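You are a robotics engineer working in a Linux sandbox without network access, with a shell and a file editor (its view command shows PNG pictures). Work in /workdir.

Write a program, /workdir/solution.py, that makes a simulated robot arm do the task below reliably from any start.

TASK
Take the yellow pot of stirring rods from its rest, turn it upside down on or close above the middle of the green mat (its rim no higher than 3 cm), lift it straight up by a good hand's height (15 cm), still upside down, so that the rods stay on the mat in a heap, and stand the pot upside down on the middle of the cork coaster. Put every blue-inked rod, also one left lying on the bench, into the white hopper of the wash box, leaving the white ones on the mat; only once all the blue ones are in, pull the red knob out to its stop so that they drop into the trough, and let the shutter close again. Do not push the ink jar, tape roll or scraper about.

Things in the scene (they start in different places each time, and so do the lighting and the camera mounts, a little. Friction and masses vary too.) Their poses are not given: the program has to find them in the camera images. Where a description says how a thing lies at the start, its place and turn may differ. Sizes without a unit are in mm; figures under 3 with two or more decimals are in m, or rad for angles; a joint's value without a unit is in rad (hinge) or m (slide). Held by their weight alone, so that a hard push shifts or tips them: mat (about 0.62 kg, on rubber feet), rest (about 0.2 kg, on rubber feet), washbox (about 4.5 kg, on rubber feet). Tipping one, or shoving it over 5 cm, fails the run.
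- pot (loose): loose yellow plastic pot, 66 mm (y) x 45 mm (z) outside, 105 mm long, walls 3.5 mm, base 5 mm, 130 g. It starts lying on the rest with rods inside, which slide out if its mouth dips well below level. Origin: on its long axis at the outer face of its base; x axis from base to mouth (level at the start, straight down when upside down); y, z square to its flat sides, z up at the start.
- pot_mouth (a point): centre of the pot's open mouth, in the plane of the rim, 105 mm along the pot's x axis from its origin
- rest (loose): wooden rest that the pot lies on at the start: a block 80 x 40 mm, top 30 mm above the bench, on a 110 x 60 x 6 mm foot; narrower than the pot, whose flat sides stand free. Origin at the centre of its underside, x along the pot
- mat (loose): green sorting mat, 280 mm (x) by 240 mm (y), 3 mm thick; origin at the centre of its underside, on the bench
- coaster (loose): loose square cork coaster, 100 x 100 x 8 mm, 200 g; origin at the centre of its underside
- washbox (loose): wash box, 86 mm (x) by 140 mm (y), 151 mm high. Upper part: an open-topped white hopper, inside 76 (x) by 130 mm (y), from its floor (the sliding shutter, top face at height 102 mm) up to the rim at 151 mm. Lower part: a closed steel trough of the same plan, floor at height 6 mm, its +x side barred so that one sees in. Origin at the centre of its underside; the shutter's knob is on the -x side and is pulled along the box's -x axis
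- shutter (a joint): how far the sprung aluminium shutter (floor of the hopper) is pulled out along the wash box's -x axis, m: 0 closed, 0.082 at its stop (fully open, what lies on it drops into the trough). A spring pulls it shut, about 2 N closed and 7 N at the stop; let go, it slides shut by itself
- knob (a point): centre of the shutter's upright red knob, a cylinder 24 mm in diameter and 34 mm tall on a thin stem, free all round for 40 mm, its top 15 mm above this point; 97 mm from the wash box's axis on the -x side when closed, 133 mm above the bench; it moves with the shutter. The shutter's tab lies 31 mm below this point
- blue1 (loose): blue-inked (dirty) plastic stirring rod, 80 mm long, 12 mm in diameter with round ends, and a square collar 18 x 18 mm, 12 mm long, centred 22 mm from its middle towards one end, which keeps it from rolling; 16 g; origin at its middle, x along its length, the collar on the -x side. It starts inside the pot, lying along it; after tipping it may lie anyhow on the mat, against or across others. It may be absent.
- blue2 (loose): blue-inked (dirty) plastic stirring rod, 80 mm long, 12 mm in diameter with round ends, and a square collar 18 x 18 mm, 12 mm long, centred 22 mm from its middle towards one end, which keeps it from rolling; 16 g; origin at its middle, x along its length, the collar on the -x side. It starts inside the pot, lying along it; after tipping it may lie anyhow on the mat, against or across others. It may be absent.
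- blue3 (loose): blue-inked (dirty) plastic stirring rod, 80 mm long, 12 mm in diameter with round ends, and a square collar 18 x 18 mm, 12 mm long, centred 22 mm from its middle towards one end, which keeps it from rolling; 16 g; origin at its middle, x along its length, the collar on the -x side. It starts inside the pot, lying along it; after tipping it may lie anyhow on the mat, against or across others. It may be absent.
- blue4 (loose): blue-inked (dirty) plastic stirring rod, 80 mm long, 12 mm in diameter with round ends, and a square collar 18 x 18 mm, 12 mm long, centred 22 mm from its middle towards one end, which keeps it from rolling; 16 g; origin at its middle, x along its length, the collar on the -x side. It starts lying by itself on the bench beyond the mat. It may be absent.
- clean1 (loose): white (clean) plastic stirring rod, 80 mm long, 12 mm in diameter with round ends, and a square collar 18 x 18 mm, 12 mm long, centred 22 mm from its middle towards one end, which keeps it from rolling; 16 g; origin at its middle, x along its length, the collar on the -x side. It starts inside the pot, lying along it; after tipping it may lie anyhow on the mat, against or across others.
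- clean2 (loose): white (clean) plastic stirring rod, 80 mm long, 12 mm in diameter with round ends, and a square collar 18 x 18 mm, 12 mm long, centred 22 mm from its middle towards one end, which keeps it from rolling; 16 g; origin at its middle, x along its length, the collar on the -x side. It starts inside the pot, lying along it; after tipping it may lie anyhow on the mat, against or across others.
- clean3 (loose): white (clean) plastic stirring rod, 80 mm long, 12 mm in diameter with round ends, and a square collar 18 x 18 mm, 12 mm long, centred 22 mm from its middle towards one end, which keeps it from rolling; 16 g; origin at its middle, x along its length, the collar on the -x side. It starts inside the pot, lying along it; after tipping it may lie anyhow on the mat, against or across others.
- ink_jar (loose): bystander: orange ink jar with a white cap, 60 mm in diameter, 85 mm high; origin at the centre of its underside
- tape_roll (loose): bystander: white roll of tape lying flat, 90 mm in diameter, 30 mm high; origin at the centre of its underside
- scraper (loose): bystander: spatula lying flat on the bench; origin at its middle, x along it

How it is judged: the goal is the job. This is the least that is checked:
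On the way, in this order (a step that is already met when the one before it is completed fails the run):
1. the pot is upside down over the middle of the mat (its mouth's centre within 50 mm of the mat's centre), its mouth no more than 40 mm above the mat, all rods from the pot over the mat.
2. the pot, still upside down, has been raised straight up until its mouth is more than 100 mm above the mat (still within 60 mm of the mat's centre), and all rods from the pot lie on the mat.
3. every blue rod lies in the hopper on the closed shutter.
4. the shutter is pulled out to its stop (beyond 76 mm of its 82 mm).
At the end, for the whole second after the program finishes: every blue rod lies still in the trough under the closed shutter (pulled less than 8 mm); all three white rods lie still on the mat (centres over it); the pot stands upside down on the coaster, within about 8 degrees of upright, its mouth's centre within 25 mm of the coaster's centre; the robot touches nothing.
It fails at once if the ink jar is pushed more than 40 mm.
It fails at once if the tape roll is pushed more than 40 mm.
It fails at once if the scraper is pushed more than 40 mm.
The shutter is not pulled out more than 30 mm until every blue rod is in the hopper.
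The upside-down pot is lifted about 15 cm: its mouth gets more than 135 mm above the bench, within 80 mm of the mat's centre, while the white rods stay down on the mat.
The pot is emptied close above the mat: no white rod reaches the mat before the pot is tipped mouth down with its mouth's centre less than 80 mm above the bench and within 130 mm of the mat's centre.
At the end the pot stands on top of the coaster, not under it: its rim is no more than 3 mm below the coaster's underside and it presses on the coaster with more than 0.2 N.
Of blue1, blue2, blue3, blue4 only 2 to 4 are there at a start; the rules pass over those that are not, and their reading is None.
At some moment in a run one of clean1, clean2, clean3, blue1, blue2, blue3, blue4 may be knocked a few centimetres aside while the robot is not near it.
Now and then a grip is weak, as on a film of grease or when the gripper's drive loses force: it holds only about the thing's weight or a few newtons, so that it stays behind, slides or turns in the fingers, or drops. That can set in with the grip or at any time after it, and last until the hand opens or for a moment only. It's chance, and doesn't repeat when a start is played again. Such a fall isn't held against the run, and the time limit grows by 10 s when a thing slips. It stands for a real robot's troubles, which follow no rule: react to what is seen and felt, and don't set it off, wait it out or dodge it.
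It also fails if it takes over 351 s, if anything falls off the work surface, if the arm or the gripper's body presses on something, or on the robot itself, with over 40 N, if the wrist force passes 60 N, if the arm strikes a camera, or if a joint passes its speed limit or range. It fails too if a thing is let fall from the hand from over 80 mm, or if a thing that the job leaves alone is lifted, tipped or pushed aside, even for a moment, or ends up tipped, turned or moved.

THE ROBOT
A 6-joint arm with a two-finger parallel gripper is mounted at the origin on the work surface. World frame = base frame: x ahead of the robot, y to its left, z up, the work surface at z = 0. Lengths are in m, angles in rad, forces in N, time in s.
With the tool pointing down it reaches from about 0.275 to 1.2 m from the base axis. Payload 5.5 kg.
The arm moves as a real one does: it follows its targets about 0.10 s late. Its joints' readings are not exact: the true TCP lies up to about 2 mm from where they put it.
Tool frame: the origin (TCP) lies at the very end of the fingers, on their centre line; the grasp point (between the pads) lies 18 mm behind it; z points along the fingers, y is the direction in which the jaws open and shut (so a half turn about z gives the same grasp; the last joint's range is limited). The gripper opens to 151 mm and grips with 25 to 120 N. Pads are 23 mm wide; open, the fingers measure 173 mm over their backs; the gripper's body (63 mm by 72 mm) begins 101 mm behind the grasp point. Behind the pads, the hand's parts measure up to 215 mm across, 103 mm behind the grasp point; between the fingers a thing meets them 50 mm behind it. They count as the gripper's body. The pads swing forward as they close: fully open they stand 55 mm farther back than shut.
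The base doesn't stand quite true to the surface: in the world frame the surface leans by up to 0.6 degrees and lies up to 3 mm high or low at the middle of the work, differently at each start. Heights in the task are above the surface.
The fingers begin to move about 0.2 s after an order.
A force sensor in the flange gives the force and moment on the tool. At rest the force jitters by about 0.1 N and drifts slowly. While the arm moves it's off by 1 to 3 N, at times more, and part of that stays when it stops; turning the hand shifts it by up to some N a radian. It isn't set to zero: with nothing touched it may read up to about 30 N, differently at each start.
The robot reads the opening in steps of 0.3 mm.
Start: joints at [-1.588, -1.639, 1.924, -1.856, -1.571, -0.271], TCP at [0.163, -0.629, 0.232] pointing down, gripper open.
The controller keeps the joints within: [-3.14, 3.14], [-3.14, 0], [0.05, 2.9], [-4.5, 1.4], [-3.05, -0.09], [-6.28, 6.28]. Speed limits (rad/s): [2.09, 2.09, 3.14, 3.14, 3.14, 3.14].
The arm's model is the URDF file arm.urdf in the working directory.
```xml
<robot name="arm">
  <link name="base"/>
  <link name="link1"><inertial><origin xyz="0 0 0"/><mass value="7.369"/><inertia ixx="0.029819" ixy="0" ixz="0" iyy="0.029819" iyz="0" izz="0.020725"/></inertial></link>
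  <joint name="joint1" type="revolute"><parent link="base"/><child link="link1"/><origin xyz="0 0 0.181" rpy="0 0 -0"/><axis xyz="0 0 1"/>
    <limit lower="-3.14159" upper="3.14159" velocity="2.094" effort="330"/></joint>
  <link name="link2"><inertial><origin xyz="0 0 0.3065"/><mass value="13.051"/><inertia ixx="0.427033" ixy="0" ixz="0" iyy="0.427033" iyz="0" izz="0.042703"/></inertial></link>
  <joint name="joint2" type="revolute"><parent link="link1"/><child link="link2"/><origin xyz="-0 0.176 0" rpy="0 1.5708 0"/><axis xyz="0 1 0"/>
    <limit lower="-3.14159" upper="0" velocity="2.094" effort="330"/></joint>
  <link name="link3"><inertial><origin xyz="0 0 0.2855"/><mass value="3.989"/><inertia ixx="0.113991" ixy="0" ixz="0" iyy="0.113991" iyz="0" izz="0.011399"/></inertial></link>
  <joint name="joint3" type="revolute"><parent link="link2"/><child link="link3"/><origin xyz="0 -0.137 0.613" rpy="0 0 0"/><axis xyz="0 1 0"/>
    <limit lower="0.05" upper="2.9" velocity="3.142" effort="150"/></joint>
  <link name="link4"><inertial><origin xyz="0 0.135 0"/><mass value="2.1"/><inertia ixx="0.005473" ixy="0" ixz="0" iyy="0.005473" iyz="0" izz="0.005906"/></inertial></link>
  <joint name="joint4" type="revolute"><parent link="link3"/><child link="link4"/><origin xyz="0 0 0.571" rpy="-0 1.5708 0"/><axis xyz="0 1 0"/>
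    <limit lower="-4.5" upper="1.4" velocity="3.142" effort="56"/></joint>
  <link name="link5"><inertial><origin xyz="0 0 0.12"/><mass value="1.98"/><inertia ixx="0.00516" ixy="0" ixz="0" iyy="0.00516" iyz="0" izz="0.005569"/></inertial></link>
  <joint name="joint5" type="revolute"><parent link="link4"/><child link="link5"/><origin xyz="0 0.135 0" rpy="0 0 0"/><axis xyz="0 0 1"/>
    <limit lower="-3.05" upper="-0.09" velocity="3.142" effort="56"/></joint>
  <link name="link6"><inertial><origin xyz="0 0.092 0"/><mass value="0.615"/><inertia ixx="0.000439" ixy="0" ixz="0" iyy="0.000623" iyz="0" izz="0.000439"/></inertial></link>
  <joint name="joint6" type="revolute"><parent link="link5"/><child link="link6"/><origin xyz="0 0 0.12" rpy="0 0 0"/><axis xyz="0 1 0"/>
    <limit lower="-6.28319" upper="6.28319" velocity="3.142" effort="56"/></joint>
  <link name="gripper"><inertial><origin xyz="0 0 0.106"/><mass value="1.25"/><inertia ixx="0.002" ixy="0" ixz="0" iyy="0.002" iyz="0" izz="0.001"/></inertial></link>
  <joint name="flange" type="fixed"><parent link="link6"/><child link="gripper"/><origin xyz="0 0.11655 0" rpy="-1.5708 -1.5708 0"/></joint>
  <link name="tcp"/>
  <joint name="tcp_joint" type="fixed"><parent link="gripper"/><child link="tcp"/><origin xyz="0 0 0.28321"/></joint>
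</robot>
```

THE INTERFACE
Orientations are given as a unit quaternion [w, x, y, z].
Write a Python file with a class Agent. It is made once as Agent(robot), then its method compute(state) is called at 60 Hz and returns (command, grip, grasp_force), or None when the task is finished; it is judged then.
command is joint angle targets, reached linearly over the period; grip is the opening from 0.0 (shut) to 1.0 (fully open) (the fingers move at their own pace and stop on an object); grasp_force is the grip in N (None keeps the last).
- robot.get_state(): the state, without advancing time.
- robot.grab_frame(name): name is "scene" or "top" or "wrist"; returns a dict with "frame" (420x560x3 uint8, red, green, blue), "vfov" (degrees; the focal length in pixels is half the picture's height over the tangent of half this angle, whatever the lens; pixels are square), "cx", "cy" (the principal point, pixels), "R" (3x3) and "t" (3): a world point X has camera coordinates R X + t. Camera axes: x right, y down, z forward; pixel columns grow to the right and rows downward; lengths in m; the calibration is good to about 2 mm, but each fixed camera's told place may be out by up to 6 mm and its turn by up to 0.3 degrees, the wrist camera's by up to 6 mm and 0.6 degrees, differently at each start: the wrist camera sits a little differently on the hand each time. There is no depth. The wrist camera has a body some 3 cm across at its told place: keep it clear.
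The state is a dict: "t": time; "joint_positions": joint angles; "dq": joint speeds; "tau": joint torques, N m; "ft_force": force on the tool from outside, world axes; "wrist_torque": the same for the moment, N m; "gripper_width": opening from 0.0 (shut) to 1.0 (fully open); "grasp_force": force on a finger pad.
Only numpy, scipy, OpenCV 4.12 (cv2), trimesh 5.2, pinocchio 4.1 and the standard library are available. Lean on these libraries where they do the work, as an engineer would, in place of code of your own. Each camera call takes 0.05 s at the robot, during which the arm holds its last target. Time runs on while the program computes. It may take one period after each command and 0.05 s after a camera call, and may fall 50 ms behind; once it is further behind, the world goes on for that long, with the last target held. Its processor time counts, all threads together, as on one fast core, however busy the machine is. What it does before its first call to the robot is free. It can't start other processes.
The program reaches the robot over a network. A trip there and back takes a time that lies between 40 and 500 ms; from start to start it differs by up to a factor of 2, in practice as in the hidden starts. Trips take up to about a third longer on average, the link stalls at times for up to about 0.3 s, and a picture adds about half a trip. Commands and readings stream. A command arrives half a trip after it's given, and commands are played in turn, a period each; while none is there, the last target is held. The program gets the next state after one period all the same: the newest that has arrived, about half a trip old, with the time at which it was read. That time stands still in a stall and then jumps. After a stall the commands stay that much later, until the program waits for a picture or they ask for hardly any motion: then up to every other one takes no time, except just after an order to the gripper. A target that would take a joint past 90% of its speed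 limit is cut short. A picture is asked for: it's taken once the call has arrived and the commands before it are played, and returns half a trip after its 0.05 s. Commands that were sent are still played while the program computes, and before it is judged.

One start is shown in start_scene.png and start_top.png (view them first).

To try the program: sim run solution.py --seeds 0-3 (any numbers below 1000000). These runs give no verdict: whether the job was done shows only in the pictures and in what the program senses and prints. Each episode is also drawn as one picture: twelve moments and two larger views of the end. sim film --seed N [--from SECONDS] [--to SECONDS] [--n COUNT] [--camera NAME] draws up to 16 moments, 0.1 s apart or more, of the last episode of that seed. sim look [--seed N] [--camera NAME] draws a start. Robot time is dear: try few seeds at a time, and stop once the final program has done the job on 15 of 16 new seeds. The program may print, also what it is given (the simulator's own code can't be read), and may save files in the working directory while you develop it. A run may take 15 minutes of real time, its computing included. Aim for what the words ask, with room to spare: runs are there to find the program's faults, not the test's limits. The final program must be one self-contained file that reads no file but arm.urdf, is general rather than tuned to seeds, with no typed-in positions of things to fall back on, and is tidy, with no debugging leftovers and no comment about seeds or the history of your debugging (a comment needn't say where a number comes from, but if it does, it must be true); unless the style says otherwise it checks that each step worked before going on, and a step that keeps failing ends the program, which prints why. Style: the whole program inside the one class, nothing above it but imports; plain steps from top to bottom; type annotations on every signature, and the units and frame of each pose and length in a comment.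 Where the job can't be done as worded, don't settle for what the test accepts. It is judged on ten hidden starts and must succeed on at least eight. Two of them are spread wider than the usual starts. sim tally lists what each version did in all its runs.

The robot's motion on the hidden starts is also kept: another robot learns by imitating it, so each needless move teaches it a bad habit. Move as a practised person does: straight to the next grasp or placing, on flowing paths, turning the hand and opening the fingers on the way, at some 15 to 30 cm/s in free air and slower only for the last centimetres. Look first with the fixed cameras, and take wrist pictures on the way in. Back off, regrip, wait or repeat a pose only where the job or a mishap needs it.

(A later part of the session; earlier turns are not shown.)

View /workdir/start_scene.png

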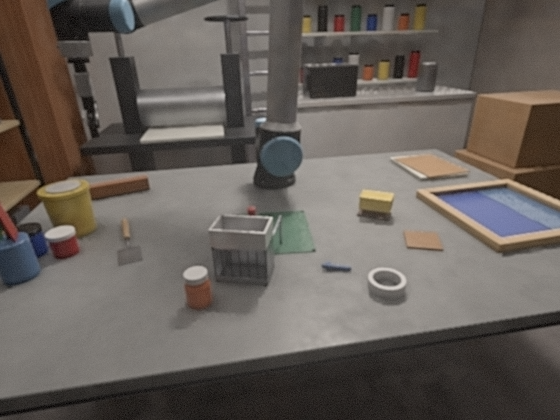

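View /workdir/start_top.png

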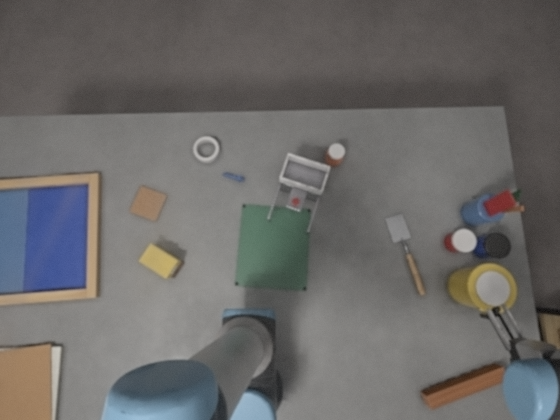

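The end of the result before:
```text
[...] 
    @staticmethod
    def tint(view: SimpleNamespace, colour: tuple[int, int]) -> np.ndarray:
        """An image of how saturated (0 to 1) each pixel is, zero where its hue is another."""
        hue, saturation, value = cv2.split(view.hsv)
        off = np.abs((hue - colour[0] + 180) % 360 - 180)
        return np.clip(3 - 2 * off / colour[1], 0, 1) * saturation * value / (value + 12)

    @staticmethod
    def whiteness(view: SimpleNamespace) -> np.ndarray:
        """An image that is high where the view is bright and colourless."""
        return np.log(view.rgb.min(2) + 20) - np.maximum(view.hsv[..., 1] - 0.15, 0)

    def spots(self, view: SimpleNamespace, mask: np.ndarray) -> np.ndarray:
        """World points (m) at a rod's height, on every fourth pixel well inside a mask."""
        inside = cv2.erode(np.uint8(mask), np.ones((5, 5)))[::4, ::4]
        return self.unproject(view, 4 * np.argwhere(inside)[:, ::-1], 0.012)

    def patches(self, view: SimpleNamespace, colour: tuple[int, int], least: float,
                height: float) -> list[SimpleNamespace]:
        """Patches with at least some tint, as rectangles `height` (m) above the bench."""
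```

```bash
cd /workdir && mv data/r_* data/old/; md5sum solution.py; sim run solution.py --seeds 100-103
cat > dev/ends.py <<'E'
import sys,cv2,glob,os,numpy as np
ims=[]
for s in sys.argv[1:]:
    fn=max(glob.glob(f'/workdir/pics/film_*_{s}.png'),key=os.path.getmtime); im=cv2.imread(fn)
    a=np.vstack([im[0:225,600:900],im[450:675,900:1200]]); b=np.hstack([a,im[675:]]); cv2.putText(b,s,(310,440),0,1,(0,0,255),2); ims.append(b)
cv2.imwrite('/workdir/m.png',np.vstack(ims))
E
python3 dev/ends.py 100 101 102 103
```

View /workdir/m.png

```text
6b635707bc9516e68327fb142dcb6e0a  solution.py
seed 100: ran (43.3 s, 0.33 s of it while the program computed)
  peaks (forces smoothed over 0.04 s; joint_speed as a share of its limit): {'wrist_N': 16.74, 'joint_speed': 0.61}
  printed:
    41.7 s: done; the blue rods are in the trough and the pot stands on the coaster.
seed 101: ran (41.37 s, 0.46 s of it while the program computed)
  peaks (forces smoothed over 0.04 s; joint_speed as a share of its limit): {'wrist_N': 17.28, 'joint_speed': 0.77}
  printed:
    39.9 s: done; the blue rods are in the trough and the pot stands on the coaster.
seed 102: ran (61.93 s, 0.88 s of it while the program computed)
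  peaks (forces smoothed over 0.04 s; joint_speed as a share of its limit): {'wrist_N': 14.72, 'joint_speed': 0.72}
  printed:
    47.2 s: the blue rod is not held; looking for it.
    60.4 s: done; the blue rods are in the trough and the pot stands on the coaster.
seed 103: ran (43.94 s, 0.31 s of it while the program computed)
  peaks (forces smoothed over 0.04 s; joint_speed as a share of its limit): {'wrist_N': 17.74, 'joint_speed': 0.53}
  printed:
    42.4 s: done; the blue rods are in the trough and the pot stands on the coaster.
seed 100 drawn, picture: /workdir/pics/film_33_100.png
seed 101 drawn, picture: /workdir/pics/film_33_101.png
seed 102 drawn, picture: /workdir/pics/film_33_102.png
seed 103 drawn, picture: /workdir/pics/film_33_103.png
4 run
```

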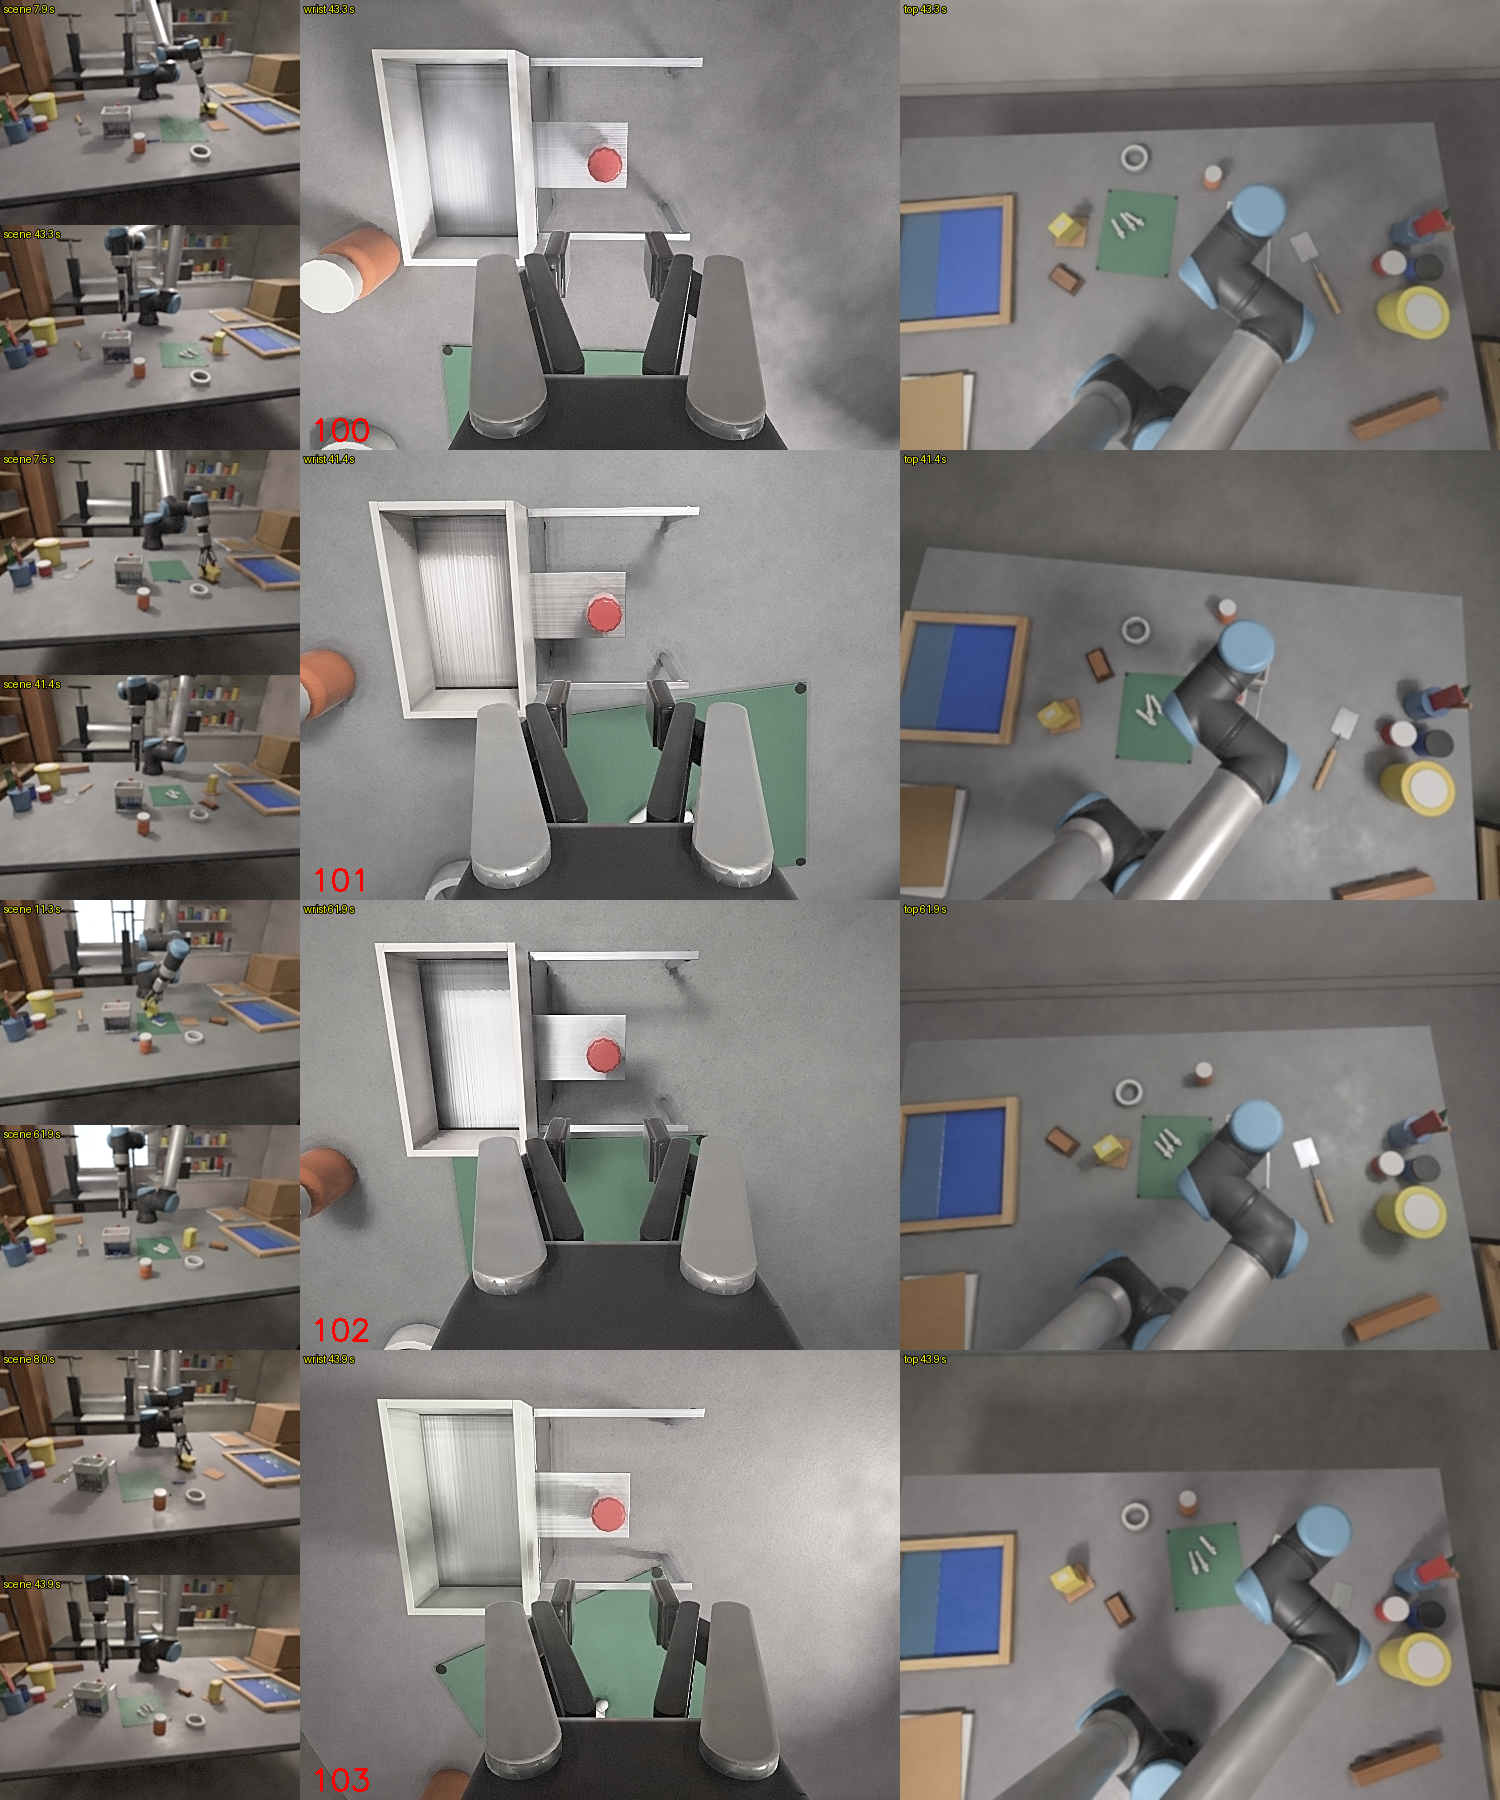

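```bash
cd /workdir && sim run solution.py --seeds 104-107; python3 dev/ends.py 104 105 106 107
```

View /workdir/m.png

```text
seed 104: ran (61.08 s, 0.72 s of it while the program computed)
  peaks (forces smoothed over 0.04 s; joint_speed as a share of its limit): {'wrist_N': 20.56, 'joint_speed': 0.73}
  printed:
    59.6 s: done; the blue rods are in the trough and the pot stands on the coaster.
seed 105: ran (61.06 s, 0.71 s of it while the program computed)
  peaks (forces smoothed over 0.04 s; joint_speed as a share of its limit): {'wrist_N': 14.03, 'joint_speed': 0.74}
  printed:
    59.5 s: done; the blue rods are in the trough and the pot stands on the coaster.
seed 106: ran (45.56 s, 0.43 s of it while the program computed)
  peaks (forces smoothed over 0.04 s; joint_speed as a share of its limit): {'wrist_N': 17.12, 'joint_speed': 0.7}
  printed:
    44.0 s: done; the blue rods are in the trough and the pot stands on the coaster.
seed 107: ran (50.92 s, 0.56 s of it while the program computed)
  peaks (forces smoothed over 0.04 s; joint_speed as a share of its limit): {'wrist_N': 15.56, 'joint_speed': 0.77}
  printed:
    49.4 s: done; the blue rods are in the trough and the pot stands on the coaster.
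seed 104 drawn, picture: /workdir/pics/film_37_104.png
seed 105 drawn, picture: /workdir/pics/film_37_105.png
seed 106 drawn, picture: /workdir/pics/film_37_106.png
seed 107 drawn, picture: /workdir/pics/film_37_107.png
4 run
```

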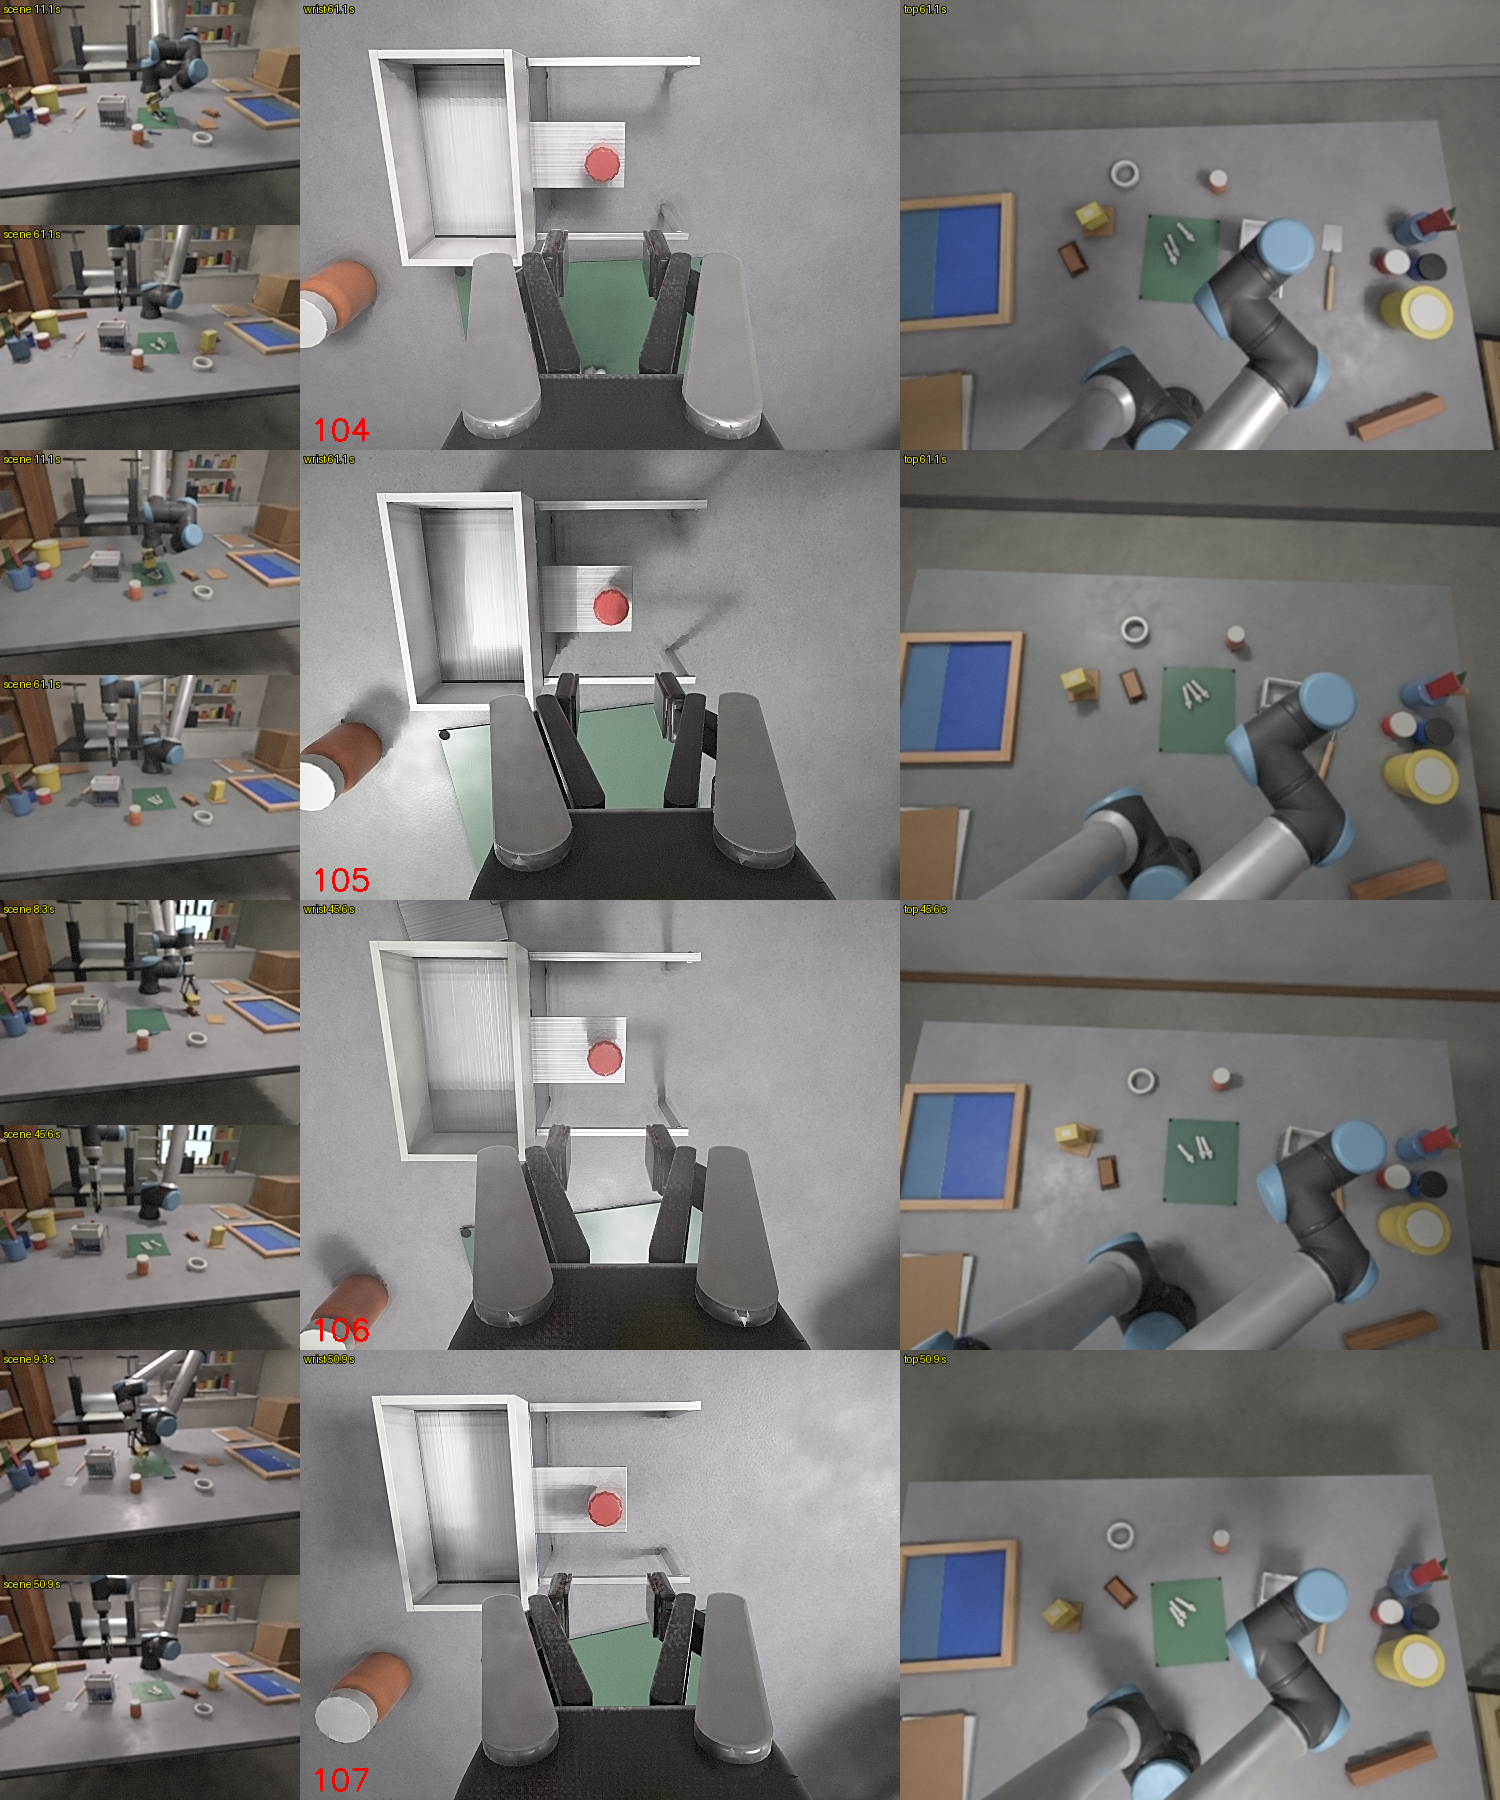

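```bash
cd /workdir && sim run solution.py --seeds 108-111; python3 dev/ends.py 108 109 110 111; sim film --seed 104 --from 9 --to 18 --n 16 --camera scene
```

View /workdir/m.png

```text
seed 108: ran (42.82 s, 0.48 s of it while the program computed)
  peaks (forces smoothed over 0.04 s; joint_speed as a share of its limit): {'wrist_N': 15.37, 'joint_speed': 0.63}
  printed:
    41.3 s: done; the blue rods are in the trough and the pot stands on the coaster.
seed 109: ran (72.73 s, 0.89 s of it while the program computed)
  peaks (forces smoothed over 0.04 s; joint_speed as a share of its limit): {'wrist_N': 14.55, 'joint_speed': 0.77}
  printed:
    43.6 s: the blue rod is not held; looking for it.
    57.3 s: the blue rod is not held; looking for it.
    71.2 s: done; the blue rods are in the trough and the pot stands on the coaster.
seed 110: ran (64.11 s, 0.65 s of it while the program computed)
  peaks (forces smoothed over 0.04 s; joint_speed as a share of its limit): {'wrist_N': 17.11, 'joint_speed': 0.49}
  printed:
    62.5 s: done; the blue rods are in the trough and the pot stands on the coaster.
seed 111: ran (63.77 s, 1.02 s of it while the program computed)
  peaks (forces smoothed over 0.04 s; joint_speed as a share of its limit): {'wrist_N': 15.36, 'joint_speed': 0.77}
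  printed:
    19.7 s: the pot is not where it should be; looking for it.
    62.2 s: done; the blue rods are in the trough and the pot stands on the coaster.
seed 108 drawn, picture: /workdir/pics/film_41_108.png
seed 109 drawn, picture: /workdir/pics/film_41_109.png
seed 110 drawn, picture: /workdir/pics/film_41_110.png
seed 111 drawn, picture: /workdir/pics/film_41_111.png
4 run
picture: /workdir/pics/part_7_104.png
```

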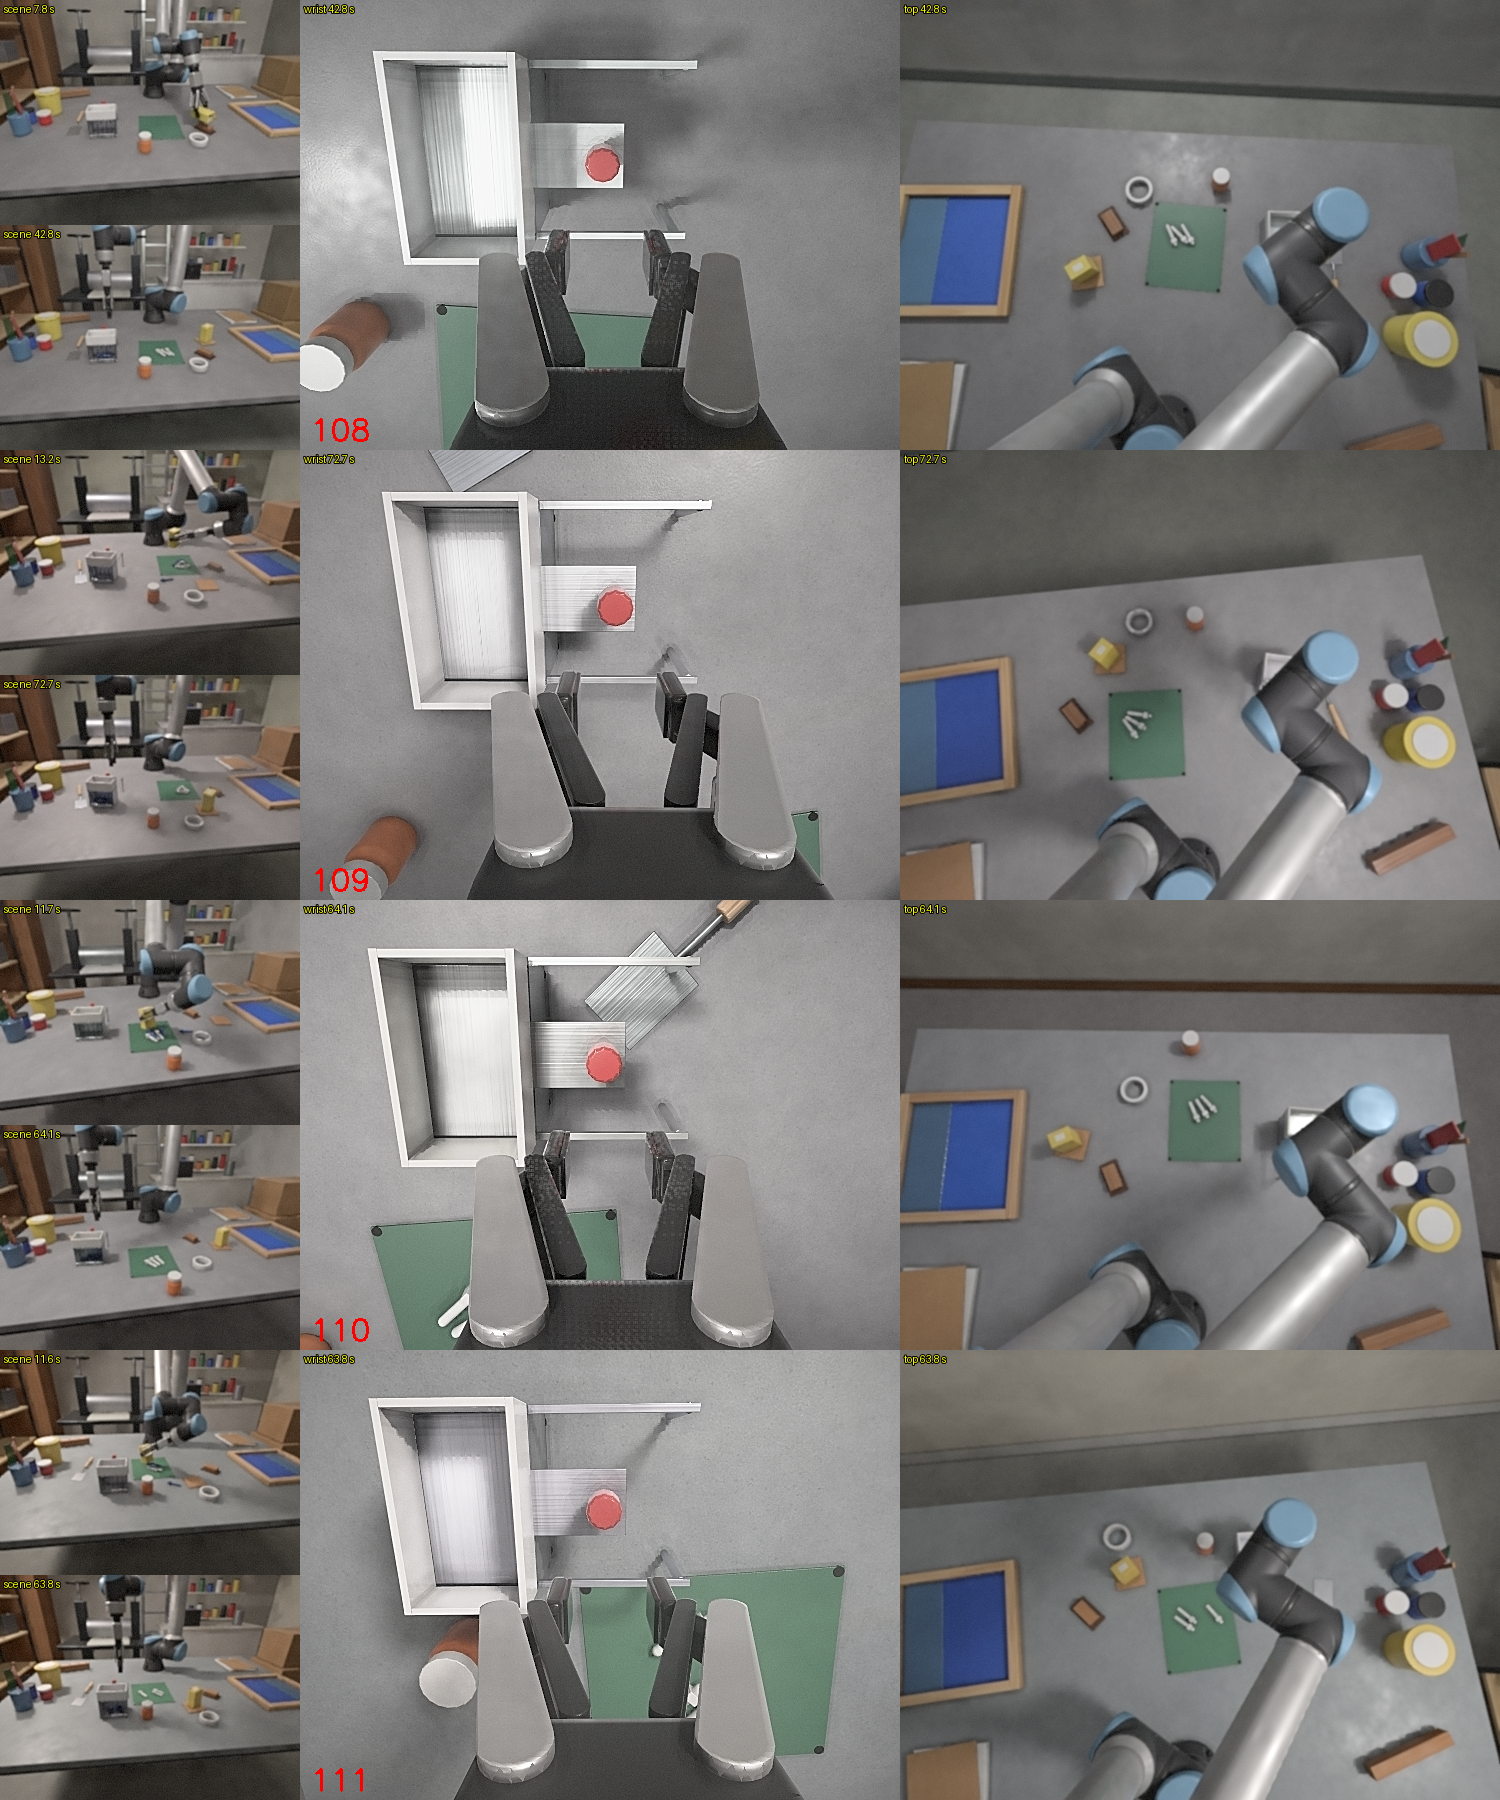

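```bash
cd /workdir && sim film --seed 111 --from 13.5 --to 21 --n 16 --camera wrist; sim film --seed 109 --from 41 --to 44 --n 8 --camera wrist;  sim film --seed 109 --from 54.5 --to 57.7 --n 8 --camera wrist; ls -t pics | head -4
```

View /workdir/pics/part_7_104.png

```text
picture: /workdir/pics/part_8_111.png
picture: /workdir/pics/part_9_109.png
picture: /workdir/pics/part_10_109.png
part_10_109.png
part_9_109.png
part_8_111.png
part_7_104.png
```

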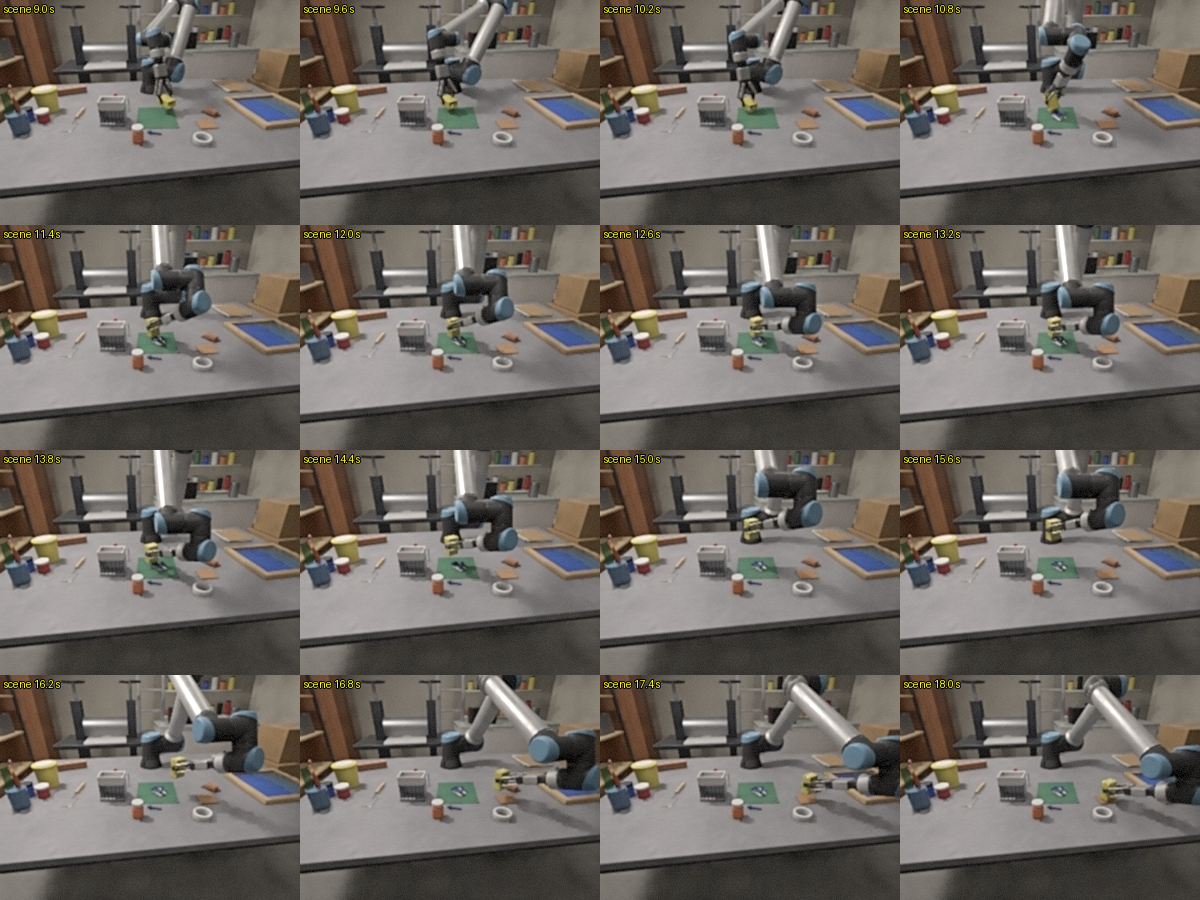

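View /workdir/pics/part_8_111.png

View /workdir/pics/part_9_109.png

View /workdir/pics/part_10_109.png

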